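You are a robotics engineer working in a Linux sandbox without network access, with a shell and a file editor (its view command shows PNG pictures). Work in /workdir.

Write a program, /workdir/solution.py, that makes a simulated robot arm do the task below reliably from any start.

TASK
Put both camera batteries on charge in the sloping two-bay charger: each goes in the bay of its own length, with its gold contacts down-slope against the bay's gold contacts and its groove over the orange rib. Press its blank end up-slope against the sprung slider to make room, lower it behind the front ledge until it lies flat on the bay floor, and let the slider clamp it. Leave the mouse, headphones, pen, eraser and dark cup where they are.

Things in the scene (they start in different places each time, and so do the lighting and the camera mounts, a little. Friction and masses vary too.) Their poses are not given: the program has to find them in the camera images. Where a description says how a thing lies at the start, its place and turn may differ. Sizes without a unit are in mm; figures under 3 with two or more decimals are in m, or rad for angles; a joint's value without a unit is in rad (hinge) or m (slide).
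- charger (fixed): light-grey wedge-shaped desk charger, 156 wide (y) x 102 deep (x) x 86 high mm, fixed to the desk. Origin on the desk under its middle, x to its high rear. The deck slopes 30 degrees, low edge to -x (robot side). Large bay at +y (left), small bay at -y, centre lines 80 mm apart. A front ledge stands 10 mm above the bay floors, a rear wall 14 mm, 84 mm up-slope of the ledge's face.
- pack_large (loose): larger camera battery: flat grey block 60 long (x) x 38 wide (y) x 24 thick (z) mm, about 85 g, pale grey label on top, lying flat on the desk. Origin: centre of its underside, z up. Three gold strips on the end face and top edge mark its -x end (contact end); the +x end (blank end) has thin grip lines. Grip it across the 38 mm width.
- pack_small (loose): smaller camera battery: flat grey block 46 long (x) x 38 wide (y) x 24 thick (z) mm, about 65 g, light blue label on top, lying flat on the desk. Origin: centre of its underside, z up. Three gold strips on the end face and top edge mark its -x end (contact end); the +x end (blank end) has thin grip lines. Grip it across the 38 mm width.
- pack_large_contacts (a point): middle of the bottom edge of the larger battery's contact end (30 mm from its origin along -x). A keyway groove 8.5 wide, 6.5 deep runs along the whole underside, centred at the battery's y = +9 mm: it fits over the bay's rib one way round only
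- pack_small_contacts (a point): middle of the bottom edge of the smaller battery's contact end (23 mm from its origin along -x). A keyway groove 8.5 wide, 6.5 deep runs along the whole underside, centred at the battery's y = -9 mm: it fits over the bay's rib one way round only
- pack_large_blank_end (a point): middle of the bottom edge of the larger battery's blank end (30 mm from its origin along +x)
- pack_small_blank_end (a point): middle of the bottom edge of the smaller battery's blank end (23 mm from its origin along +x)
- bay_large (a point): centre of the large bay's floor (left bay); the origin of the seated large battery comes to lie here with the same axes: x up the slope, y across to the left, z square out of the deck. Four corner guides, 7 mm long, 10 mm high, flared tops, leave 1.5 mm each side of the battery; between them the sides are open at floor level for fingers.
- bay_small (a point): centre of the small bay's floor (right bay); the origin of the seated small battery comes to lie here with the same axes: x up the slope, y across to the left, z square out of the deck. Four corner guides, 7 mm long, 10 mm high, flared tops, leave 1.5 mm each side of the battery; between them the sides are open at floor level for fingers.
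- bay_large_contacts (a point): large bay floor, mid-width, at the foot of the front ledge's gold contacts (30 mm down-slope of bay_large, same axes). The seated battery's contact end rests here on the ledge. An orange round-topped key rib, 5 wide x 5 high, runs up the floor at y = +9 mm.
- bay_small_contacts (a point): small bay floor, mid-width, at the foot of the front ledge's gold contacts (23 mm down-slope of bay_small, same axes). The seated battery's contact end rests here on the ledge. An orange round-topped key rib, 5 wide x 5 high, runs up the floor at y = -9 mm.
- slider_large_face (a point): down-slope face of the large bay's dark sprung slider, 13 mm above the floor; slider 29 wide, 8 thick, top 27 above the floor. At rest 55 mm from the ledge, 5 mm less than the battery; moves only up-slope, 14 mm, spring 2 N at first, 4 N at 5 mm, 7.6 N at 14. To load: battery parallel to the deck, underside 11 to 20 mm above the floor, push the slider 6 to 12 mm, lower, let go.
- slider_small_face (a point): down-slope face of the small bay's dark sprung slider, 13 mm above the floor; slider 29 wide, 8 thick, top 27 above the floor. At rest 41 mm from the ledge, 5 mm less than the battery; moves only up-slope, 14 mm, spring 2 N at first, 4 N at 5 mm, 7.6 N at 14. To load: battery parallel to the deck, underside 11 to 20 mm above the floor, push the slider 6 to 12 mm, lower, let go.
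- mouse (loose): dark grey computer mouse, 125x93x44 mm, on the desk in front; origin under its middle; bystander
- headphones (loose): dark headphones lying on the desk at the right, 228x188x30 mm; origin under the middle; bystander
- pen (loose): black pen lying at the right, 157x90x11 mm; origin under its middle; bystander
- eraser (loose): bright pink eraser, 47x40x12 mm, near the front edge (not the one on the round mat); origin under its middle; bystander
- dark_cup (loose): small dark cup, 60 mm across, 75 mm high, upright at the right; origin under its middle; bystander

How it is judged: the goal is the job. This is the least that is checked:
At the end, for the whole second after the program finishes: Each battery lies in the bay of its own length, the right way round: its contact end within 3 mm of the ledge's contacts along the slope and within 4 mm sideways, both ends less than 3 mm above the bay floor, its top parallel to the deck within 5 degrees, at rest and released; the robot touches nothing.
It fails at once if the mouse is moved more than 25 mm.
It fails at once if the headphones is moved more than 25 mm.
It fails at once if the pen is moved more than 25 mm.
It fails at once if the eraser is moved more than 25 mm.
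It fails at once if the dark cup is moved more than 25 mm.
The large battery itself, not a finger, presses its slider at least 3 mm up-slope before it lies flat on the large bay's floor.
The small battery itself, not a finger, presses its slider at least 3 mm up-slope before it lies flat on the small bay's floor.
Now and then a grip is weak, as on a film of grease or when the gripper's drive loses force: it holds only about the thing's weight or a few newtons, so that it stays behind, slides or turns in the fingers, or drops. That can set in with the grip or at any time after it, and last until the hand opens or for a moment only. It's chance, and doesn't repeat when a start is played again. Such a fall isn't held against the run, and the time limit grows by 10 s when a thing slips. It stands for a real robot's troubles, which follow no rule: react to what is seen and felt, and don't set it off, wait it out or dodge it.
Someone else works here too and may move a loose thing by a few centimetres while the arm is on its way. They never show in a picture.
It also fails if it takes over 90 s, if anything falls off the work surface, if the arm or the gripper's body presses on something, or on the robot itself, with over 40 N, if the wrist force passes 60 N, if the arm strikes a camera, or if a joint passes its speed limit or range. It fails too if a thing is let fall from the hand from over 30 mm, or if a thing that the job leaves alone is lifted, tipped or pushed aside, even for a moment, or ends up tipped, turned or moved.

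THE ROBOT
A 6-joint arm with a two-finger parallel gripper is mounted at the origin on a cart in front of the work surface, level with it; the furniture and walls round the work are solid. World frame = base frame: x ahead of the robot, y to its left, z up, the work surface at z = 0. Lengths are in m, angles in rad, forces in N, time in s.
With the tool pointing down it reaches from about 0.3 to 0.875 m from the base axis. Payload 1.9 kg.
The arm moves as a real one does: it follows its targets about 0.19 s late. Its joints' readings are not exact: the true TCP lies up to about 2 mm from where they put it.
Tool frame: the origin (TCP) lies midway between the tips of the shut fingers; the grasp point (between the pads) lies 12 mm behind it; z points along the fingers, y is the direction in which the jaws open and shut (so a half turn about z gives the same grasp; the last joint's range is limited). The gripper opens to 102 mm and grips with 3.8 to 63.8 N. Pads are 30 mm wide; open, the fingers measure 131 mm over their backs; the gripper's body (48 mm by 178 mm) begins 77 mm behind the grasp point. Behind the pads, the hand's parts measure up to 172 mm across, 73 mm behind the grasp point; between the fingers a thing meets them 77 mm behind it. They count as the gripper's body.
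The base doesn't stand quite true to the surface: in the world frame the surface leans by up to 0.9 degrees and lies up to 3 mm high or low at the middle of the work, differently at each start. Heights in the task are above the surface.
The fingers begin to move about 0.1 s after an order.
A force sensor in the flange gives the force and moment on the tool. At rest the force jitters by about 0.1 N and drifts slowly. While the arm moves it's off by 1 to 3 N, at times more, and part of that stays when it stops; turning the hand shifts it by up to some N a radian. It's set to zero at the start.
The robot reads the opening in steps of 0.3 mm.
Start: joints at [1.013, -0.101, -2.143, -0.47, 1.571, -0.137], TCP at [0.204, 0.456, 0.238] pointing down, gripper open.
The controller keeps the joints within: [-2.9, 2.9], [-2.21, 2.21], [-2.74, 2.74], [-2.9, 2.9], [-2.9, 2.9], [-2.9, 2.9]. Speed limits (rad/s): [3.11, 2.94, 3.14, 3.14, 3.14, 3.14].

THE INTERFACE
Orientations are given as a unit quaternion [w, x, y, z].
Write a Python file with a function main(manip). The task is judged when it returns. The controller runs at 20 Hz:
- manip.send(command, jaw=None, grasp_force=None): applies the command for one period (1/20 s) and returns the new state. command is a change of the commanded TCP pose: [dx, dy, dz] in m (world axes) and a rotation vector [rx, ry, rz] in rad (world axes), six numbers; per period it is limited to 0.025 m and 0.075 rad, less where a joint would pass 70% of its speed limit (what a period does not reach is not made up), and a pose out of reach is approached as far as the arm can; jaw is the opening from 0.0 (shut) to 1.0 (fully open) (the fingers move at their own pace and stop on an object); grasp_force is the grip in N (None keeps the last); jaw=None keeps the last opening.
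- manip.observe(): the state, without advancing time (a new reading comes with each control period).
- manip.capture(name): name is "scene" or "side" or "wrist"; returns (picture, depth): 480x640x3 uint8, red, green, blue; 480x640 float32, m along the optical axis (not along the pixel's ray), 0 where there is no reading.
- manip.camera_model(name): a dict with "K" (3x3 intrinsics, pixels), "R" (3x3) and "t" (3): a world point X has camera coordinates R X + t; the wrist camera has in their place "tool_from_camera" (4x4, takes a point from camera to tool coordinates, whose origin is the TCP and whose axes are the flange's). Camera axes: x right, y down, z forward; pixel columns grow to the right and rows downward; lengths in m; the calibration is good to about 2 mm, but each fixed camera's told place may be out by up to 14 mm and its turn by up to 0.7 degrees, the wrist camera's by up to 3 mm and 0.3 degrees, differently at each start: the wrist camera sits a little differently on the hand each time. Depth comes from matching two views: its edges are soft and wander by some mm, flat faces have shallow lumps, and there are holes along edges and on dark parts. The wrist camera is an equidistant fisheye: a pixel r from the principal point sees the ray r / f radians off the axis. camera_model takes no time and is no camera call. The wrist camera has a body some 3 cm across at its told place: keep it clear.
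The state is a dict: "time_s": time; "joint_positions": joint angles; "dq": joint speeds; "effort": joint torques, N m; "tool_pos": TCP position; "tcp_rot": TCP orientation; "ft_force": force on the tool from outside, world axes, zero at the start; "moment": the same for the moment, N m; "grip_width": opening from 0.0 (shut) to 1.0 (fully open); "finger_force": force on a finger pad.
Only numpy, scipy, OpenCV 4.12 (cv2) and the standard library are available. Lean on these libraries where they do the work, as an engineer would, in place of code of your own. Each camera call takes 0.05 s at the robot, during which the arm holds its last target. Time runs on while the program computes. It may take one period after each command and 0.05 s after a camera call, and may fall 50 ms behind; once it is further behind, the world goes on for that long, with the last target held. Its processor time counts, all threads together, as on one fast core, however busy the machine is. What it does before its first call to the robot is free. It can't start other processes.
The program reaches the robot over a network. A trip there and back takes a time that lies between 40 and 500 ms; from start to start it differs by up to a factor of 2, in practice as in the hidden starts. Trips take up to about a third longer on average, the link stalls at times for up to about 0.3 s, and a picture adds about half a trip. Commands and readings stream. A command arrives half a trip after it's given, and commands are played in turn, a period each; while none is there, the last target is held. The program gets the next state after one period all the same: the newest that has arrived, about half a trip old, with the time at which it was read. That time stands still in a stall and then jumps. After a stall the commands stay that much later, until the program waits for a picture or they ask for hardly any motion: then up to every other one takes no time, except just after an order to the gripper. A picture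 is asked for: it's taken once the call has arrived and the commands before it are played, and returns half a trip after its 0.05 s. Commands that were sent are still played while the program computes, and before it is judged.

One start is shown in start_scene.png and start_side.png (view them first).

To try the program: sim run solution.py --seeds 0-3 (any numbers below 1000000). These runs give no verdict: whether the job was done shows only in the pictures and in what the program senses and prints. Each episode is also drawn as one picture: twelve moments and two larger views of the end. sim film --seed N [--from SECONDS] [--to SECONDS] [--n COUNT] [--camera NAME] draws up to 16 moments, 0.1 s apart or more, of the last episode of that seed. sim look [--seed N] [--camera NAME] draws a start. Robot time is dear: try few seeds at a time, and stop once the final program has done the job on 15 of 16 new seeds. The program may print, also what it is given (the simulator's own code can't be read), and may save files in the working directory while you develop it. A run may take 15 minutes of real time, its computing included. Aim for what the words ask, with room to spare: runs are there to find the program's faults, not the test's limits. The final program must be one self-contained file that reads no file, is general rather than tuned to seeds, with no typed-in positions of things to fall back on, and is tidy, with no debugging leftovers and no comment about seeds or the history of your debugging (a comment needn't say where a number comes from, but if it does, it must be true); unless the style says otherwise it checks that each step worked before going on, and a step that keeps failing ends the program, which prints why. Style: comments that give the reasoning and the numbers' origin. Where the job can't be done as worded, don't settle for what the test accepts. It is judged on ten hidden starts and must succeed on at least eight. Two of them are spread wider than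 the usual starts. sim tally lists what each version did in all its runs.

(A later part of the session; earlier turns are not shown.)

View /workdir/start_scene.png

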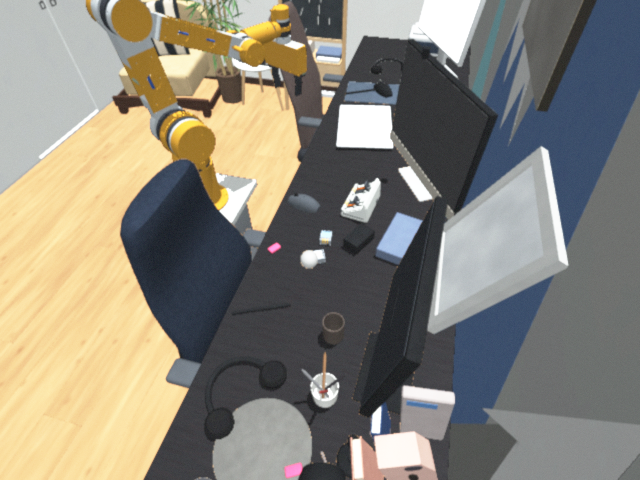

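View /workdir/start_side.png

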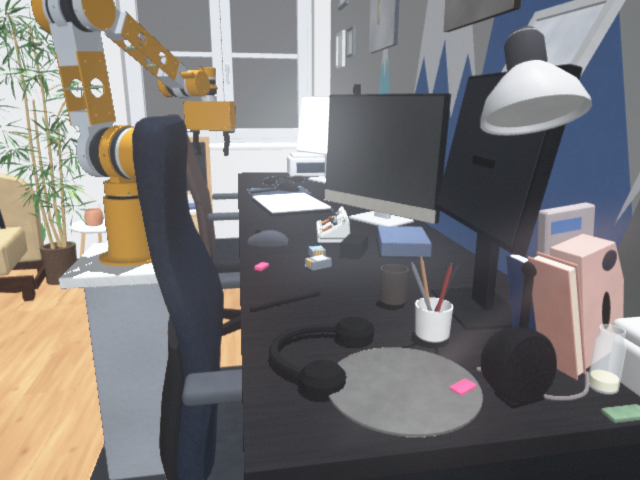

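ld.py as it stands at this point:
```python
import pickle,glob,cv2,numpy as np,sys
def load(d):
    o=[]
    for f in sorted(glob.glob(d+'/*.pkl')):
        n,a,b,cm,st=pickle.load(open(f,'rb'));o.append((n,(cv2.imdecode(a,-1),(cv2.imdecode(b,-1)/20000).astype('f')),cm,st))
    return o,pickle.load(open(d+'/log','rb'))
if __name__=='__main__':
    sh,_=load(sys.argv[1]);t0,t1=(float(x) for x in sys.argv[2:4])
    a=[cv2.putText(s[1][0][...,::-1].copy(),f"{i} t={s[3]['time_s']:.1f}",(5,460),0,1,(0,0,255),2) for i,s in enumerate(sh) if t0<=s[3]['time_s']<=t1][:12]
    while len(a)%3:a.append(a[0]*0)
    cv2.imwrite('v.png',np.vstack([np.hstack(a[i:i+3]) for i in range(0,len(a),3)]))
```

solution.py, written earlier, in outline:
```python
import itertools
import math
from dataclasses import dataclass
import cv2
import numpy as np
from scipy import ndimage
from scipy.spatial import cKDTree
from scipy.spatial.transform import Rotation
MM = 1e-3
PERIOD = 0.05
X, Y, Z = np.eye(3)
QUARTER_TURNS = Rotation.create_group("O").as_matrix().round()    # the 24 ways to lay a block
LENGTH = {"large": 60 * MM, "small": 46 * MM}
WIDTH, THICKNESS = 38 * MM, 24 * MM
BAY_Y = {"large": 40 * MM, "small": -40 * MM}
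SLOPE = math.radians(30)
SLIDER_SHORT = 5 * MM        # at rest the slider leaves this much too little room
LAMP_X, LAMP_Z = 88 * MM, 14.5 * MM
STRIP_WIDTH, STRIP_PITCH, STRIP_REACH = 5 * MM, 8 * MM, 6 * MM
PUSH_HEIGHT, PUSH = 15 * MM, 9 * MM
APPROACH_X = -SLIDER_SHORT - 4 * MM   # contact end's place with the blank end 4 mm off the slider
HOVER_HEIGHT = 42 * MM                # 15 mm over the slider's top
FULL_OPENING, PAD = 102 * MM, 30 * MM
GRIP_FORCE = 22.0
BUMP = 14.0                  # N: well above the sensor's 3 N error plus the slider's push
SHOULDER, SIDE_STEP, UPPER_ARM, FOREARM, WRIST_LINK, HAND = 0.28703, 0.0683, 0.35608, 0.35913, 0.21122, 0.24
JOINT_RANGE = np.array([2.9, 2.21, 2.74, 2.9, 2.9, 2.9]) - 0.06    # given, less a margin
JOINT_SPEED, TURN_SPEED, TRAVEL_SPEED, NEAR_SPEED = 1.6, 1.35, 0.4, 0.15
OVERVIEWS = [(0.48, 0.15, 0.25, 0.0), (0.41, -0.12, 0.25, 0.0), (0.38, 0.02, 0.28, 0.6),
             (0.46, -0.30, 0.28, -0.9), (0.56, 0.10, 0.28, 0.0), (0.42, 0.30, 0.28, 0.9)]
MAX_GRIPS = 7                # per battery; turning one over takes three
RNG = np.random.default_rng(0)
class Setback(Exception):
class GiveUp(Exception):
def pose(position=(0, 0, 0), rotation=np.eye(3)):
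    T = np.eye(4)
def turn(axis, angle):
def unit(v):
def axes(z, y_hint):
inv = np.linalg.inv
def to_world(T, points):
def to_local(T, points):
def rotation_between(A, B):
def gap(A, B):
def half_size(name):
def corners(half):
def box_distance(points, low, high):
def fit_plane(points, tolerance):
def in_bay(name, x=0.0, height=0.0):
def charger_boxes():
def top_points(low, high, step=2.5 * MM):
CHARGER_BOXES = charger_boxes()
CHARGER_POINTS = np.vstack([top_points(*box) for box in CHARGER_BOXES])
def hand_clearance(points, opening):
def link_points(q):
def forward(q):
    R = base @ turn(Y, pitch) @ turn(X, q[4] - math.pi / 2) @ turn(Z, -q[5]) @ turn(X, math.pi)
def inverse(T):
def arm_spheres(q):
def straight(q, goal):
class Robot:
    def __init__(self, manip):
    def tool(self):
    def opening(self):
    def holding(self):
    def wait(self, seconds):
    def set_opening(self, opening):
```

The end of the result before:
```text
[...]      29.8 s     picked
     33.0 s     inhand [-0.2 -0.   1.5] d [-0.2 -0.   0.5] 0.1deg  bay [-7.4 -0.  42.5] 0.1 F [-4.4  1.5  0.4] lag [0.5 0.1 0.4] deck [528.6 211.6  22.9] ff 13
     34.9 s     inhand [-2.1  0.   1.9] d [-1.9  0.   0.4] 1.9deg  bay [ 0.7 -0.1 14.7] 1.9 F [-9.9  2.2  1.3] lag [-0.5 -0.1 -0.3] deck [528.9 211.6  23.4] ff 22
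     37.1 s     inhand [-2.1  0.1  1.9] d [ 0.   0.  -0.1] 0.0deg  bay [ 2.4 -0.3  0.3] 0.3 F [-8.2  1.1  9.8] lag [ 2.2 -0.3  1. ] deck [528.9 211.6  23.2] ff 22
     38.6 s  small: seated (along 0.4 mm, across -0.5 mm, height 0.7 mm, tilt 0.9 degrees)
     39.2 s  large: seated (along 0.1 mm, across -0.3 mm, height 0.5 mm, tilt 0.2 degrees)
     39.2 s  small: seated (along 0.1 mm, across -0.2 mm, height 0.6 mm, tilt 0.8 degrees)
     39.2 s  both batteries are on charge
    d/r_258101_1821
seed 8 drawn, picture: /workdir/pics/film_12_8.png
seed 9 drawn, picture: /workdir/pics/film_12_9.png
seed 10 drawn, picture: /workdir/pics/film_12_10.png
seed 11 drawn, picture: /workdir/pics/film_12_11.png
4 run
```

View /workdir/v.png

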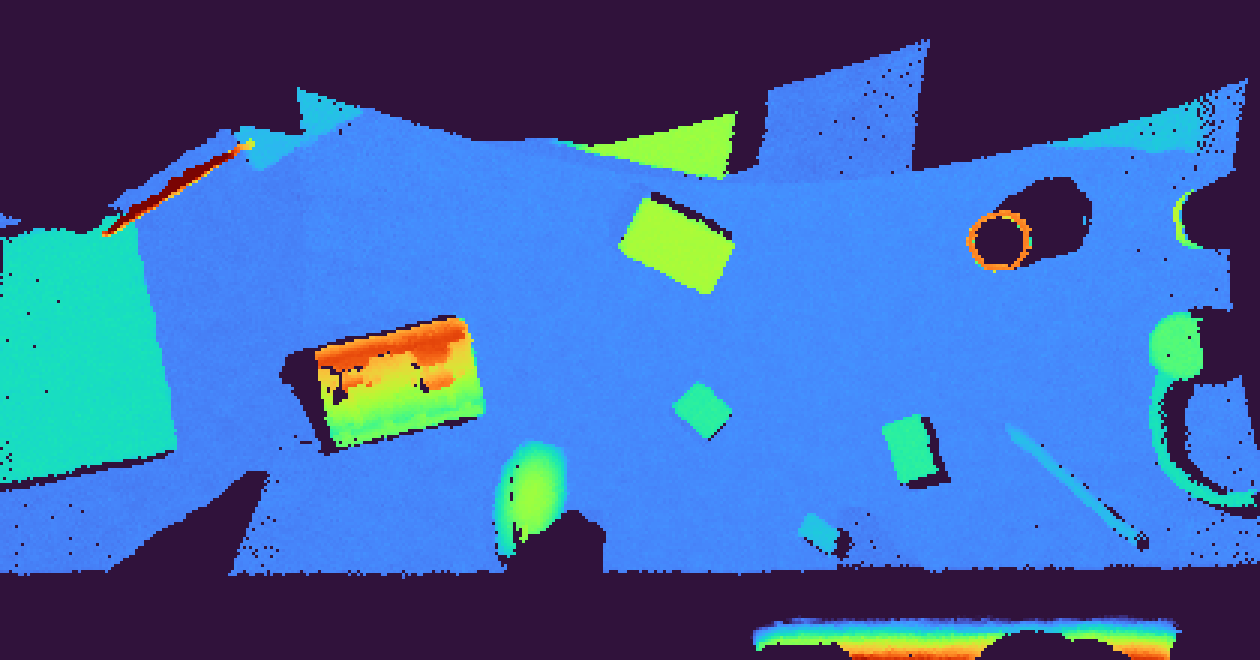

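```bash
cd /workdir; python3 -c "
from ld import *
from solution import *
np.set_printoptions(precision=1,suppress=True,linewidth=200)
def show(d,t0,t1,yaw):
 sh,log=load(d);p=None;R=turn(Z,yaw)@turn(Y,-SLOPE)
 for c,k,s in log:
  if t0<s['time_s']<t1:
    if p is None: p=np.zeros(3);p0=s['tool_pos'];f0=s['ft_force'];m0=s['moment']
    p=p+c[:3]
    print(round(s['time_s'],2),p@R*1e3,(s['tool_pos']-p0)@R*1e3,np.abs(s['dq']).max().round(3),round(s['grip_width']*102,1),round(s['finger_force'],1),(s['ft_force']-f0)@R,(s['moment']-m0)@R*100)
show('d/r_258114_1820',43.2,45.2,-.2);print()
show('d/r_258114_1820',14.4,15.9,-.2);print()
show('d/r_258101_1821',22.8,24.2,0)
"; python3 ld.py d/r_258114_1820 35 47
```

View /workdir/v.png

```text
43.21 [-0.   0.  -0.9] [0. 0. 0.] 0.062 37.8 22.0 [0. 0. 0.] [0. 0. 0.]
43.26 [-0.   0.  -1.7] [-0.  -0.  -0.9] 0.056 37.8 22.0 [-0.2 -0.8  0.1] [-0.7 -0.4 -0.2]
43.31 [-0.1  0.  -2.2] [-0.   0.  -1.9] 0.063 37.8 22.0 [-0.1 -0.3  0.3] [ 0.1 -0.6 -0.4]
43.35 [-0.1  0.1 -2.6] [-0.   0.  -2.7] 0.063 37.8 22.0 [-0.1 -0.7  0.3] [ 0.1 -0.9 -0.4]
43.41 [-0.1  0.1 -2.7] [-0.   0.1 -3.9] 0.062 37.8 22.0 [-0.2 -0.6  0.4] [-0.5 -1.8 -0.4]
43.44 [-0.2  0.1 -2.7] [-0.1  0.1 -4.5] 0.061 37.8 22.0 [-0.1 -0.5  0.3] [ 0.1 -3.1 -0.9]
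43.51 [-0.3  0.1 -2.8] [-0.1  0.1 -5.7] 0.053 37.8 22.0 [-0.3 -0.4  0.5] [ 0.4 -5.2 -0.9]
43.56 [-0.6  0.1 -3. ] [-0.2  0.1 -6.5] 0.043 37.8 22.0 [-0.1 -0.9  0.5] [ 1.3 -3.5  0.4]
43.59 [-1.   0.  -3.1] [-0.3  0.1 -6.9] 0.035 37.8 22.0 [-0.1 -0.7  0.7] [ 0.1 -6.4 -0.5]
43.66 [-1.4  0.  -3.4] [-0.3  0.1 -7.4] 0.019 37.8 22.0 [-0.1 -0.8  0.3] [-0.5 -6.4 -0. ]
43.7 [-1.9  0.  -3.6] [-0.4  0.1 -7.6] 0.013 37.8 22.0 [ 0.1 -1.2 -0.2] [ 0.1 -5.8  0.7]
43.76 [-2.3  0.  -3.8] [-0.4  0.1 -7.8] 0.015 37.8 22.0 [ 0.3 -0.7  0.1] [-2.1 -5.4  2. ]
43.81 [-2.8  0.  -4. ] [-0.3  0.1 -7.9] 0.015 37.8 22.0 [ 0.3 -1.   0.2] [-5.4 -4.7  3.1]
43.86 [-3.2  0.  -4.2] [-0.2  0.2 -8. ] 0.021 37.8 22.0 [-0.1 -1.3  0.3] [-8.8 -4.1  3.9]
43.91 [-3.6  0.  -4.4] [-0.1  0.2 -8.1] 0.025 37.8 22.0 [-0.2 -1.1  0.3] [-8.2 -1.9  4.4]
43.95 [-3.8  0.  -4.5] [-0.1  0.3 -8.2] 0.026 37.8 22.0 [-0.3 -1.1  1.6] [-8.1  8.9  5.1]
44.0 [-4.   0.  -4.6] [-0.1  0.3 -8.3] 0.041 37.8 22.0 [-0.6 -2.7  7.7] [-23.   74.2  16.7]
44.06 [-4.1  0.  -4.6] [-0.2  0.3 -8.4] 0.037 37.8 22.0 [-0.8 -3.6 13.4] [-36.3 134.1  29.7]
44.11 [-4.1  0.  -4.6] [-0.2  0.3 -8.4] 0.038 37.8 22.0 [-0.7 -4.6 16.3] [-43.5 160.7  36.5]
44.16 [-4.1  0.  -4.6] [-0.2  0.3 -8.5] 0.032 37.8 22.0 [-0.3 -5.1 20.7] [-57.5 202.1  48.7]
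44.21 [-4.1  0.  -4.6] [-0.1  0.3 -8.5] 0.029 37.8 22.0 [-0.5 -5.9 23.4] [-67.7 233.6  56.9]
44.26 [-4.1  0.  -4.6] [-0.2  0.3 -8.5] 0.019 37.8 22.0 [-0.3 -6.6 24.9] [-70.2 251.   60. ]
44.31 [-4.1  0.  -4.6] [-0.2  0.3 -8.5] 0.011 37.8 22.0 [-0.5 -6.5 26.2] [-75.9 264.1  64.8]
44.36 [-4.1  0.  -4.6] [-0.2  0.3 -8.5] 0.006 37.8 22.0 [-0.1 -6.7 26.4] [-77.  268.2  66.3]
44.42 [-4.1  0.  -4.6] [-0.1  0.3 -8.5] 0.005 37.8 22.0 [-0.2 -6.7 26.5] [-77.8 270.   67.4]
44.71 [-4.1  0.  -4.6] [-0.1  0.3 -8.5] 0.002 37.8 22.0 [-0.  -6.6 27. ] [-79.  272.8  68.6]
44.77 [-4.1  0.  -4.6] [-0.2  0.3 -8.5] 0.002 37.8 22.0 [-0.1 -6.7 27.1] [-79.2 272.8  68.8]
44.83 [-4.1  0.  -4.6] [-0.2  0.3 -8.5] 0.003 37.8 22.0 [-0.2 -7.  27. ] [-78.7 273.1  67.9]
44.88 [-4.1  0.  -4.6] [-0.2  0.3 -8.5] 0.001 37.8 22.0 [-0.2 -6.8 27.2] [-79.8 273.1  68. ]
44.92 [-4.1  0.  -4.6] [-0.2  0.2 -8.7] 0.015 41.3 0.0 [ 5.8 -0.8  0.2] [   0.1 -107.7    3.3]
44.98 [-4.1  0.  -4.6] [-0.4  0.2 -8.9] 0.015 47.0 0.0 [ 6.   0.1 -0.1] [   5.2 -112.4    0.5]
45.02 [-4.1  0.  -4.6] [-0.7  0.2 -9.1] 0.01 48.6 0.0 [ 5.6 -0.5 -0.3] [   3.9 -111.6    0.7]
45.08 [-4.1 -0.  -3.1] [-0.9  0.1 -9.3] 0.006 49.7 0.0 [ 6.  -0.3 -0.1] [   2.4 -113.2    1.6]
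45.12 [-4.  -0.1 -0.1] [-1.   0.1 -9.4] 0.003 50.0 0.0 [ 6.1 -0.2 -0.2] [   3.6 -114.     1.2]
45.17 [-3.9 -0.2  4.4] [-1.3  0.  -9.4] 0.009 50.0 0.0 [ 5.9  0.  -0.1] [   1.8 -113.7    1.6]

14.43 [-0. -0. -1.] [0. 0. 0.] 0.243 37.8 22.0 [0. 0. 0.] [0. 0. 0.]
14.47 [-0.  -0.  -1.3] [-0.3 -0.2 -3.4] 0.244 37.8 22.0 [ 0.9 -0.4 -0.4] [-0.2 -0.2  0.4]
14.53 [ 0.3 -0.  -1.3] [-0.7 -0.6 -8. ] 0.221 37.8 22.0 [ 0.4 -0.2  0.1] [-0.2 -0.   0.7]
14.57 [ 0.9  0.  -1.3] [ -1.   -0.9 -11.4] 0.184 37.8 22.0 [ 0.5 -0.1 -0.6] [-1.4  1.3  0.7]
14.61 [ 1.8  0.1 -1.3] [ -1.2  -1.  -13.3] 0.155 37.8 22.0 [ 0.2  0.  -0.9] [-0.9  0.8  0.4]
14.68 [ 2.9  0.1 -1.4] [ -1.3  -1.1 -15.9] 0.087 37.8 22.0 [ 0.2  0.2 -0.9] [-1.3  0.8  0.8]
14.71 [ 4.4  0.1 -1.4] [ -1.2  -1.1 -16.7] 0.055 37.8 22.0 [ 0.3  0.1 -0.7] [-1.6  0.7  0. ]
14.78 [ 5.9  0.2 -1.4] [ -0.7  -1.  -17.3] 0.03 37.8 22.0 [-0.3  0.3 -0.5] [-0.9  2.5 -1. ]
14.82 [ 7.4  0.2 -1.5] [  0.   -0.8 -17.3] 0.028 37.8 22.0 [ 0.1  0.3 -0.5] [ 0.7 -0.8  0.1]
14.88 [ 8.9  0.3 -1.5] [  0.9  -0.6 -17.2] 0.033 37.8 22.0 [ 0.6  0.1 -0.3] [ 0.8 -0.5  0.3]
14.93 [10.3  0.3 -1.5] [  1.8  -0.5 -17.3] 0.06 37.8 22.0 [-0.1  0.2 -0.7] [ 0.  -0.4  0.1]
14.97 [11.4  0.3 -1.5] [  2.9  -0.5 -17.5] 0.074 37.8 22.0 [ 0.1  0.1 -0.6] [ 0.5  0.9 -0.7]
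15.03 [12.3  0.3 -1.5] [  4.2  -0.4 -17.5] 0.072 37.8 22.0 [-0.   0.2 -0.9] [ 1.7 -1.2 -0.1]
15.07 [12.8  0.3 -1.5] [  5.5  -0.4 -17.5] 0.081 37.8 22.0 [-0.5 -0.1  0. ] [-0.4 23.1 -1.1]
15.12 [13.   0.3 -1.5] [  6.7  -0.4 -17.6] 0.082 37.8 22.0 [-1.8 -0.5 -0.1] [-2.5 44.6 -0. ]
15.18 [13.   0.3 -1.5] [  7.9  -0.3 -17.7] 0.073 37.8 22.0 [-2.4 -0.2  0.1] [ 0.2 54.1 -0.1]
15.22 [13.   0.3 -1.5] [  9.1  -0.3 -17.7] 0.066 37.8 22.0 [-3.   0.2  0.3] [ 0.1 62.6 -0.7]
15.28 [13.   0.3 -1.5] [ 10.1  -0.3 -17.7] 0.05 37.8 22.0 [-3.8  0.   0.7] [ 0.1 70.1  0.3]
15.32 [13.   0.3 -1.5] [ 11.   -0.3 -17.7] 0.037 37.8 22.0 [-3.8 -0.2  0.3] [ 0.9 76.   0.7]
15.38 [13.   0.3 -1.5] [ 11.5  -0.3 -17.8] 0.025 37.8 22.0 [-4.2 -0.   0.8] [ 2.  81.5 -0.3]
15.42 [13.   0.3 -1.5] [ 11.8  -0.3 -17.8] 0.016 37.8 22.0 [-4.   0.5  0.7] [ 2.4 83.9  0.1]
15.47 [13.   0.3 -1.5] [ 12.   -0.3 -17.8] 0.011 37.8 22.0 [-4.3  0.1  0.7] [ 3.  85.2  0.1]
15.78 [12.6  0.3 -1.3] [ 12.4  -0.3 -17.9] 0.002 37.8 22.0 [-4.3 -0.  -0.3] [ 3.4 90.2  0.1]
15.82 [11.7  0.2 -0.8] [ 12.4  -0.3 -17.9] 0.002 37.8 22.0 [-4.6 -0.1  0.3] [ 4.3 91.4  0.9]
15.88 [10.2  0.1 -0.2] [ 12.4  -0.3 -17.9] 0.001 37.8 22.0 [-4.2  0.1 -0.1] [ 5.5 92.9  0.9]

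22.84 [0. 0. 0.] [0. 0. 0.] 0.131 54.0 0.0 [0. 0. 0.] [0. 0. 0.]
22.89 [0. 0. 0.] [-1.3  0.3 -2.1] 0.102 54.0 0.0 [-0.4 -0.   0.2] [-0.   0.5 -0.2]
22.93 [0. 0. 0.] [-2.   0.4 -3.3] 0.076 54.0 0.0 [ 0.1 -0.   0.5] [-0.8  0.5 -0.9]
22.98 [0. 0. 0.] [-2.5  0.5 -4.4] 0.045 54.0 0.0 [0.3 0.4 0.6] [ 0.2  0.6 -1.2]
23.02 [0. 0. 0.] [-2.6  0.5 -4.8] 0.031 54.0 0.0 [-0.7  0.2  0.7] [-0.5  0.1 -0.6]
23.08 [0. 0. 0.] [-2.4  0.4 -4.9] 0.021 54.0 0.0 [ 0.2 -0.2  0.7] [-0.7 -0.4  0.2]
23.14 [0. 0. 0.] [-2.   0.2 -4.8] 0.012 49.2 0.0 [ 0.  -0.1  0.5] [-0.7  0.1  0.2]
23.19 [0. 0. 0.] [-1.9  0.2 -4.8] 0.029 37.8 11.8 [ 0.7 -0.3  0.1] [-5.2 -8.   2. ]
23.24 [0. 0. 0.] [-1.9  0.2 -4.8] 0.003 37.8 22.0 [-0.4 -0.   0.2] [-0.8  0.8 -0.1]
23.27 [0. 0. 0.] [-1.9  0.2 -4.8] 0.001 37.8 22.0 [-0.5 -0.   0.1] [-0.2  1.3 -0.2]
23.34 [0. 0. 0.] [-1.9  0.2 -4.8] 0.003 37.8 22.0 [-0.4  0.1  0. ] [-0.5  0.9  0.4]
23.38 [0. 0. 0.] [-1.9  0.2 -4.8] 0.004 37.8 22.0 [ 0.  -0.2  0.1] [ 1.7  0.9 -1.4]
23.44 [ 0.7 -0.   1.3] [-1.8  0.2 -4.8] 0.003 38.1 4.3 [-0.3  0.2  1. ] [ 3.3  2.3 -1.3]
23.48 [ 2.2 -0.   3.9] [-1.8  0.2 -4.9] 0.003 38.1 3.4 [0.3 0.1 0.4] [ 1.1  0.8 -0.4]
23.54 [ 4.2 -0.   7.4] [-1.9  0.2 -4.9] 0.002 38.1 3.3 [0.3 0.1 0.7] [ 0.  -1.   0.4]
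23.59 [ 6.1  0.  10.9] [-1.9  0.2 -4.9] 0.004 38.1 3.3 [ 0.4 -0.1  0.7] [-2.3 -0.7  1.2]
23.64 [ 8.1  0.1 14.4] [-1.9  0.2 -4.9] 0.003 38.1 3.3 [-0.1 -0.3  0.7] [-3.2  0.5  1.1]
23.69 [ 9.3  0.1 16.6] [-1.9  0.2 -4.9] 0.025 38.1 3.3 [-0.5  0.3 -0. ] [ 1.1  0.9 -0.9]
23.73 [ 9.7  0.1 17.5] [-1.7  0.3 -4.4] 0.091 38.1 3.3 [-0.9  0.4 -0.7] [-1.1  0.6 -0. ]
23.79 [10.5  0.1 18.8] [-0.7  0.4 -2.6] 0.139 38.1 3.3 [-1.   0.  -0.8] [-1.6 -0.2  0.3]
23.84 [12.   0.1 21.3] [0.9 0.4 0.1] 0.191 37.8 3.3 [-0.9  0.4 -0.3] [ 0.4  1.6 -1.2]
23.89 [14.3  0.1 25.2] [3.1 0.2 3.6] 0.207 28.1 0.0 [ 1.1  2.1 -0.5] [ 18.6 -15.8 -10.1]
23.94 [14.3  0.1 25.2] [ 5.6 -0.2  7.1] 0.188 9.7 0.0 [-0.3  0.6  0.3] [-2.   0.6  1. ]
23.99 [15.1  0.  26.5] [ 7.5 -0.4 10. ] 0.146 3.5 0.0 [ 0.1  0.6 -0. ] [-0.6  0.4  0.4]
24.04 [16.6  0.  29.1] [ 8.7 -0.4 12.1] 0.116 1.1 0.0 [-0.  0. -0.] [-1.4  1.  -0.2]
24.09 [18.9 -0.  33. ] [ 9.2 -0.  13.7] 0.144 0.5 0.0 [-0.4  0.2 -0.1] [0.  0.8 1.3]
24.14 [21.9 -0.1 38.1] [ 9.7  0.3 15.5] 0.13 0.5 0.0 [-0.2  0.3 -0.7] [ 0.5  1.7 -0.8]
24.19 [25.7 -0.1 44.6] [10.8  0.4 17.4] 0.111 5.4 0.0 [-0.3  0.7  0. ] [-0.5  1.6 -0. ]
```

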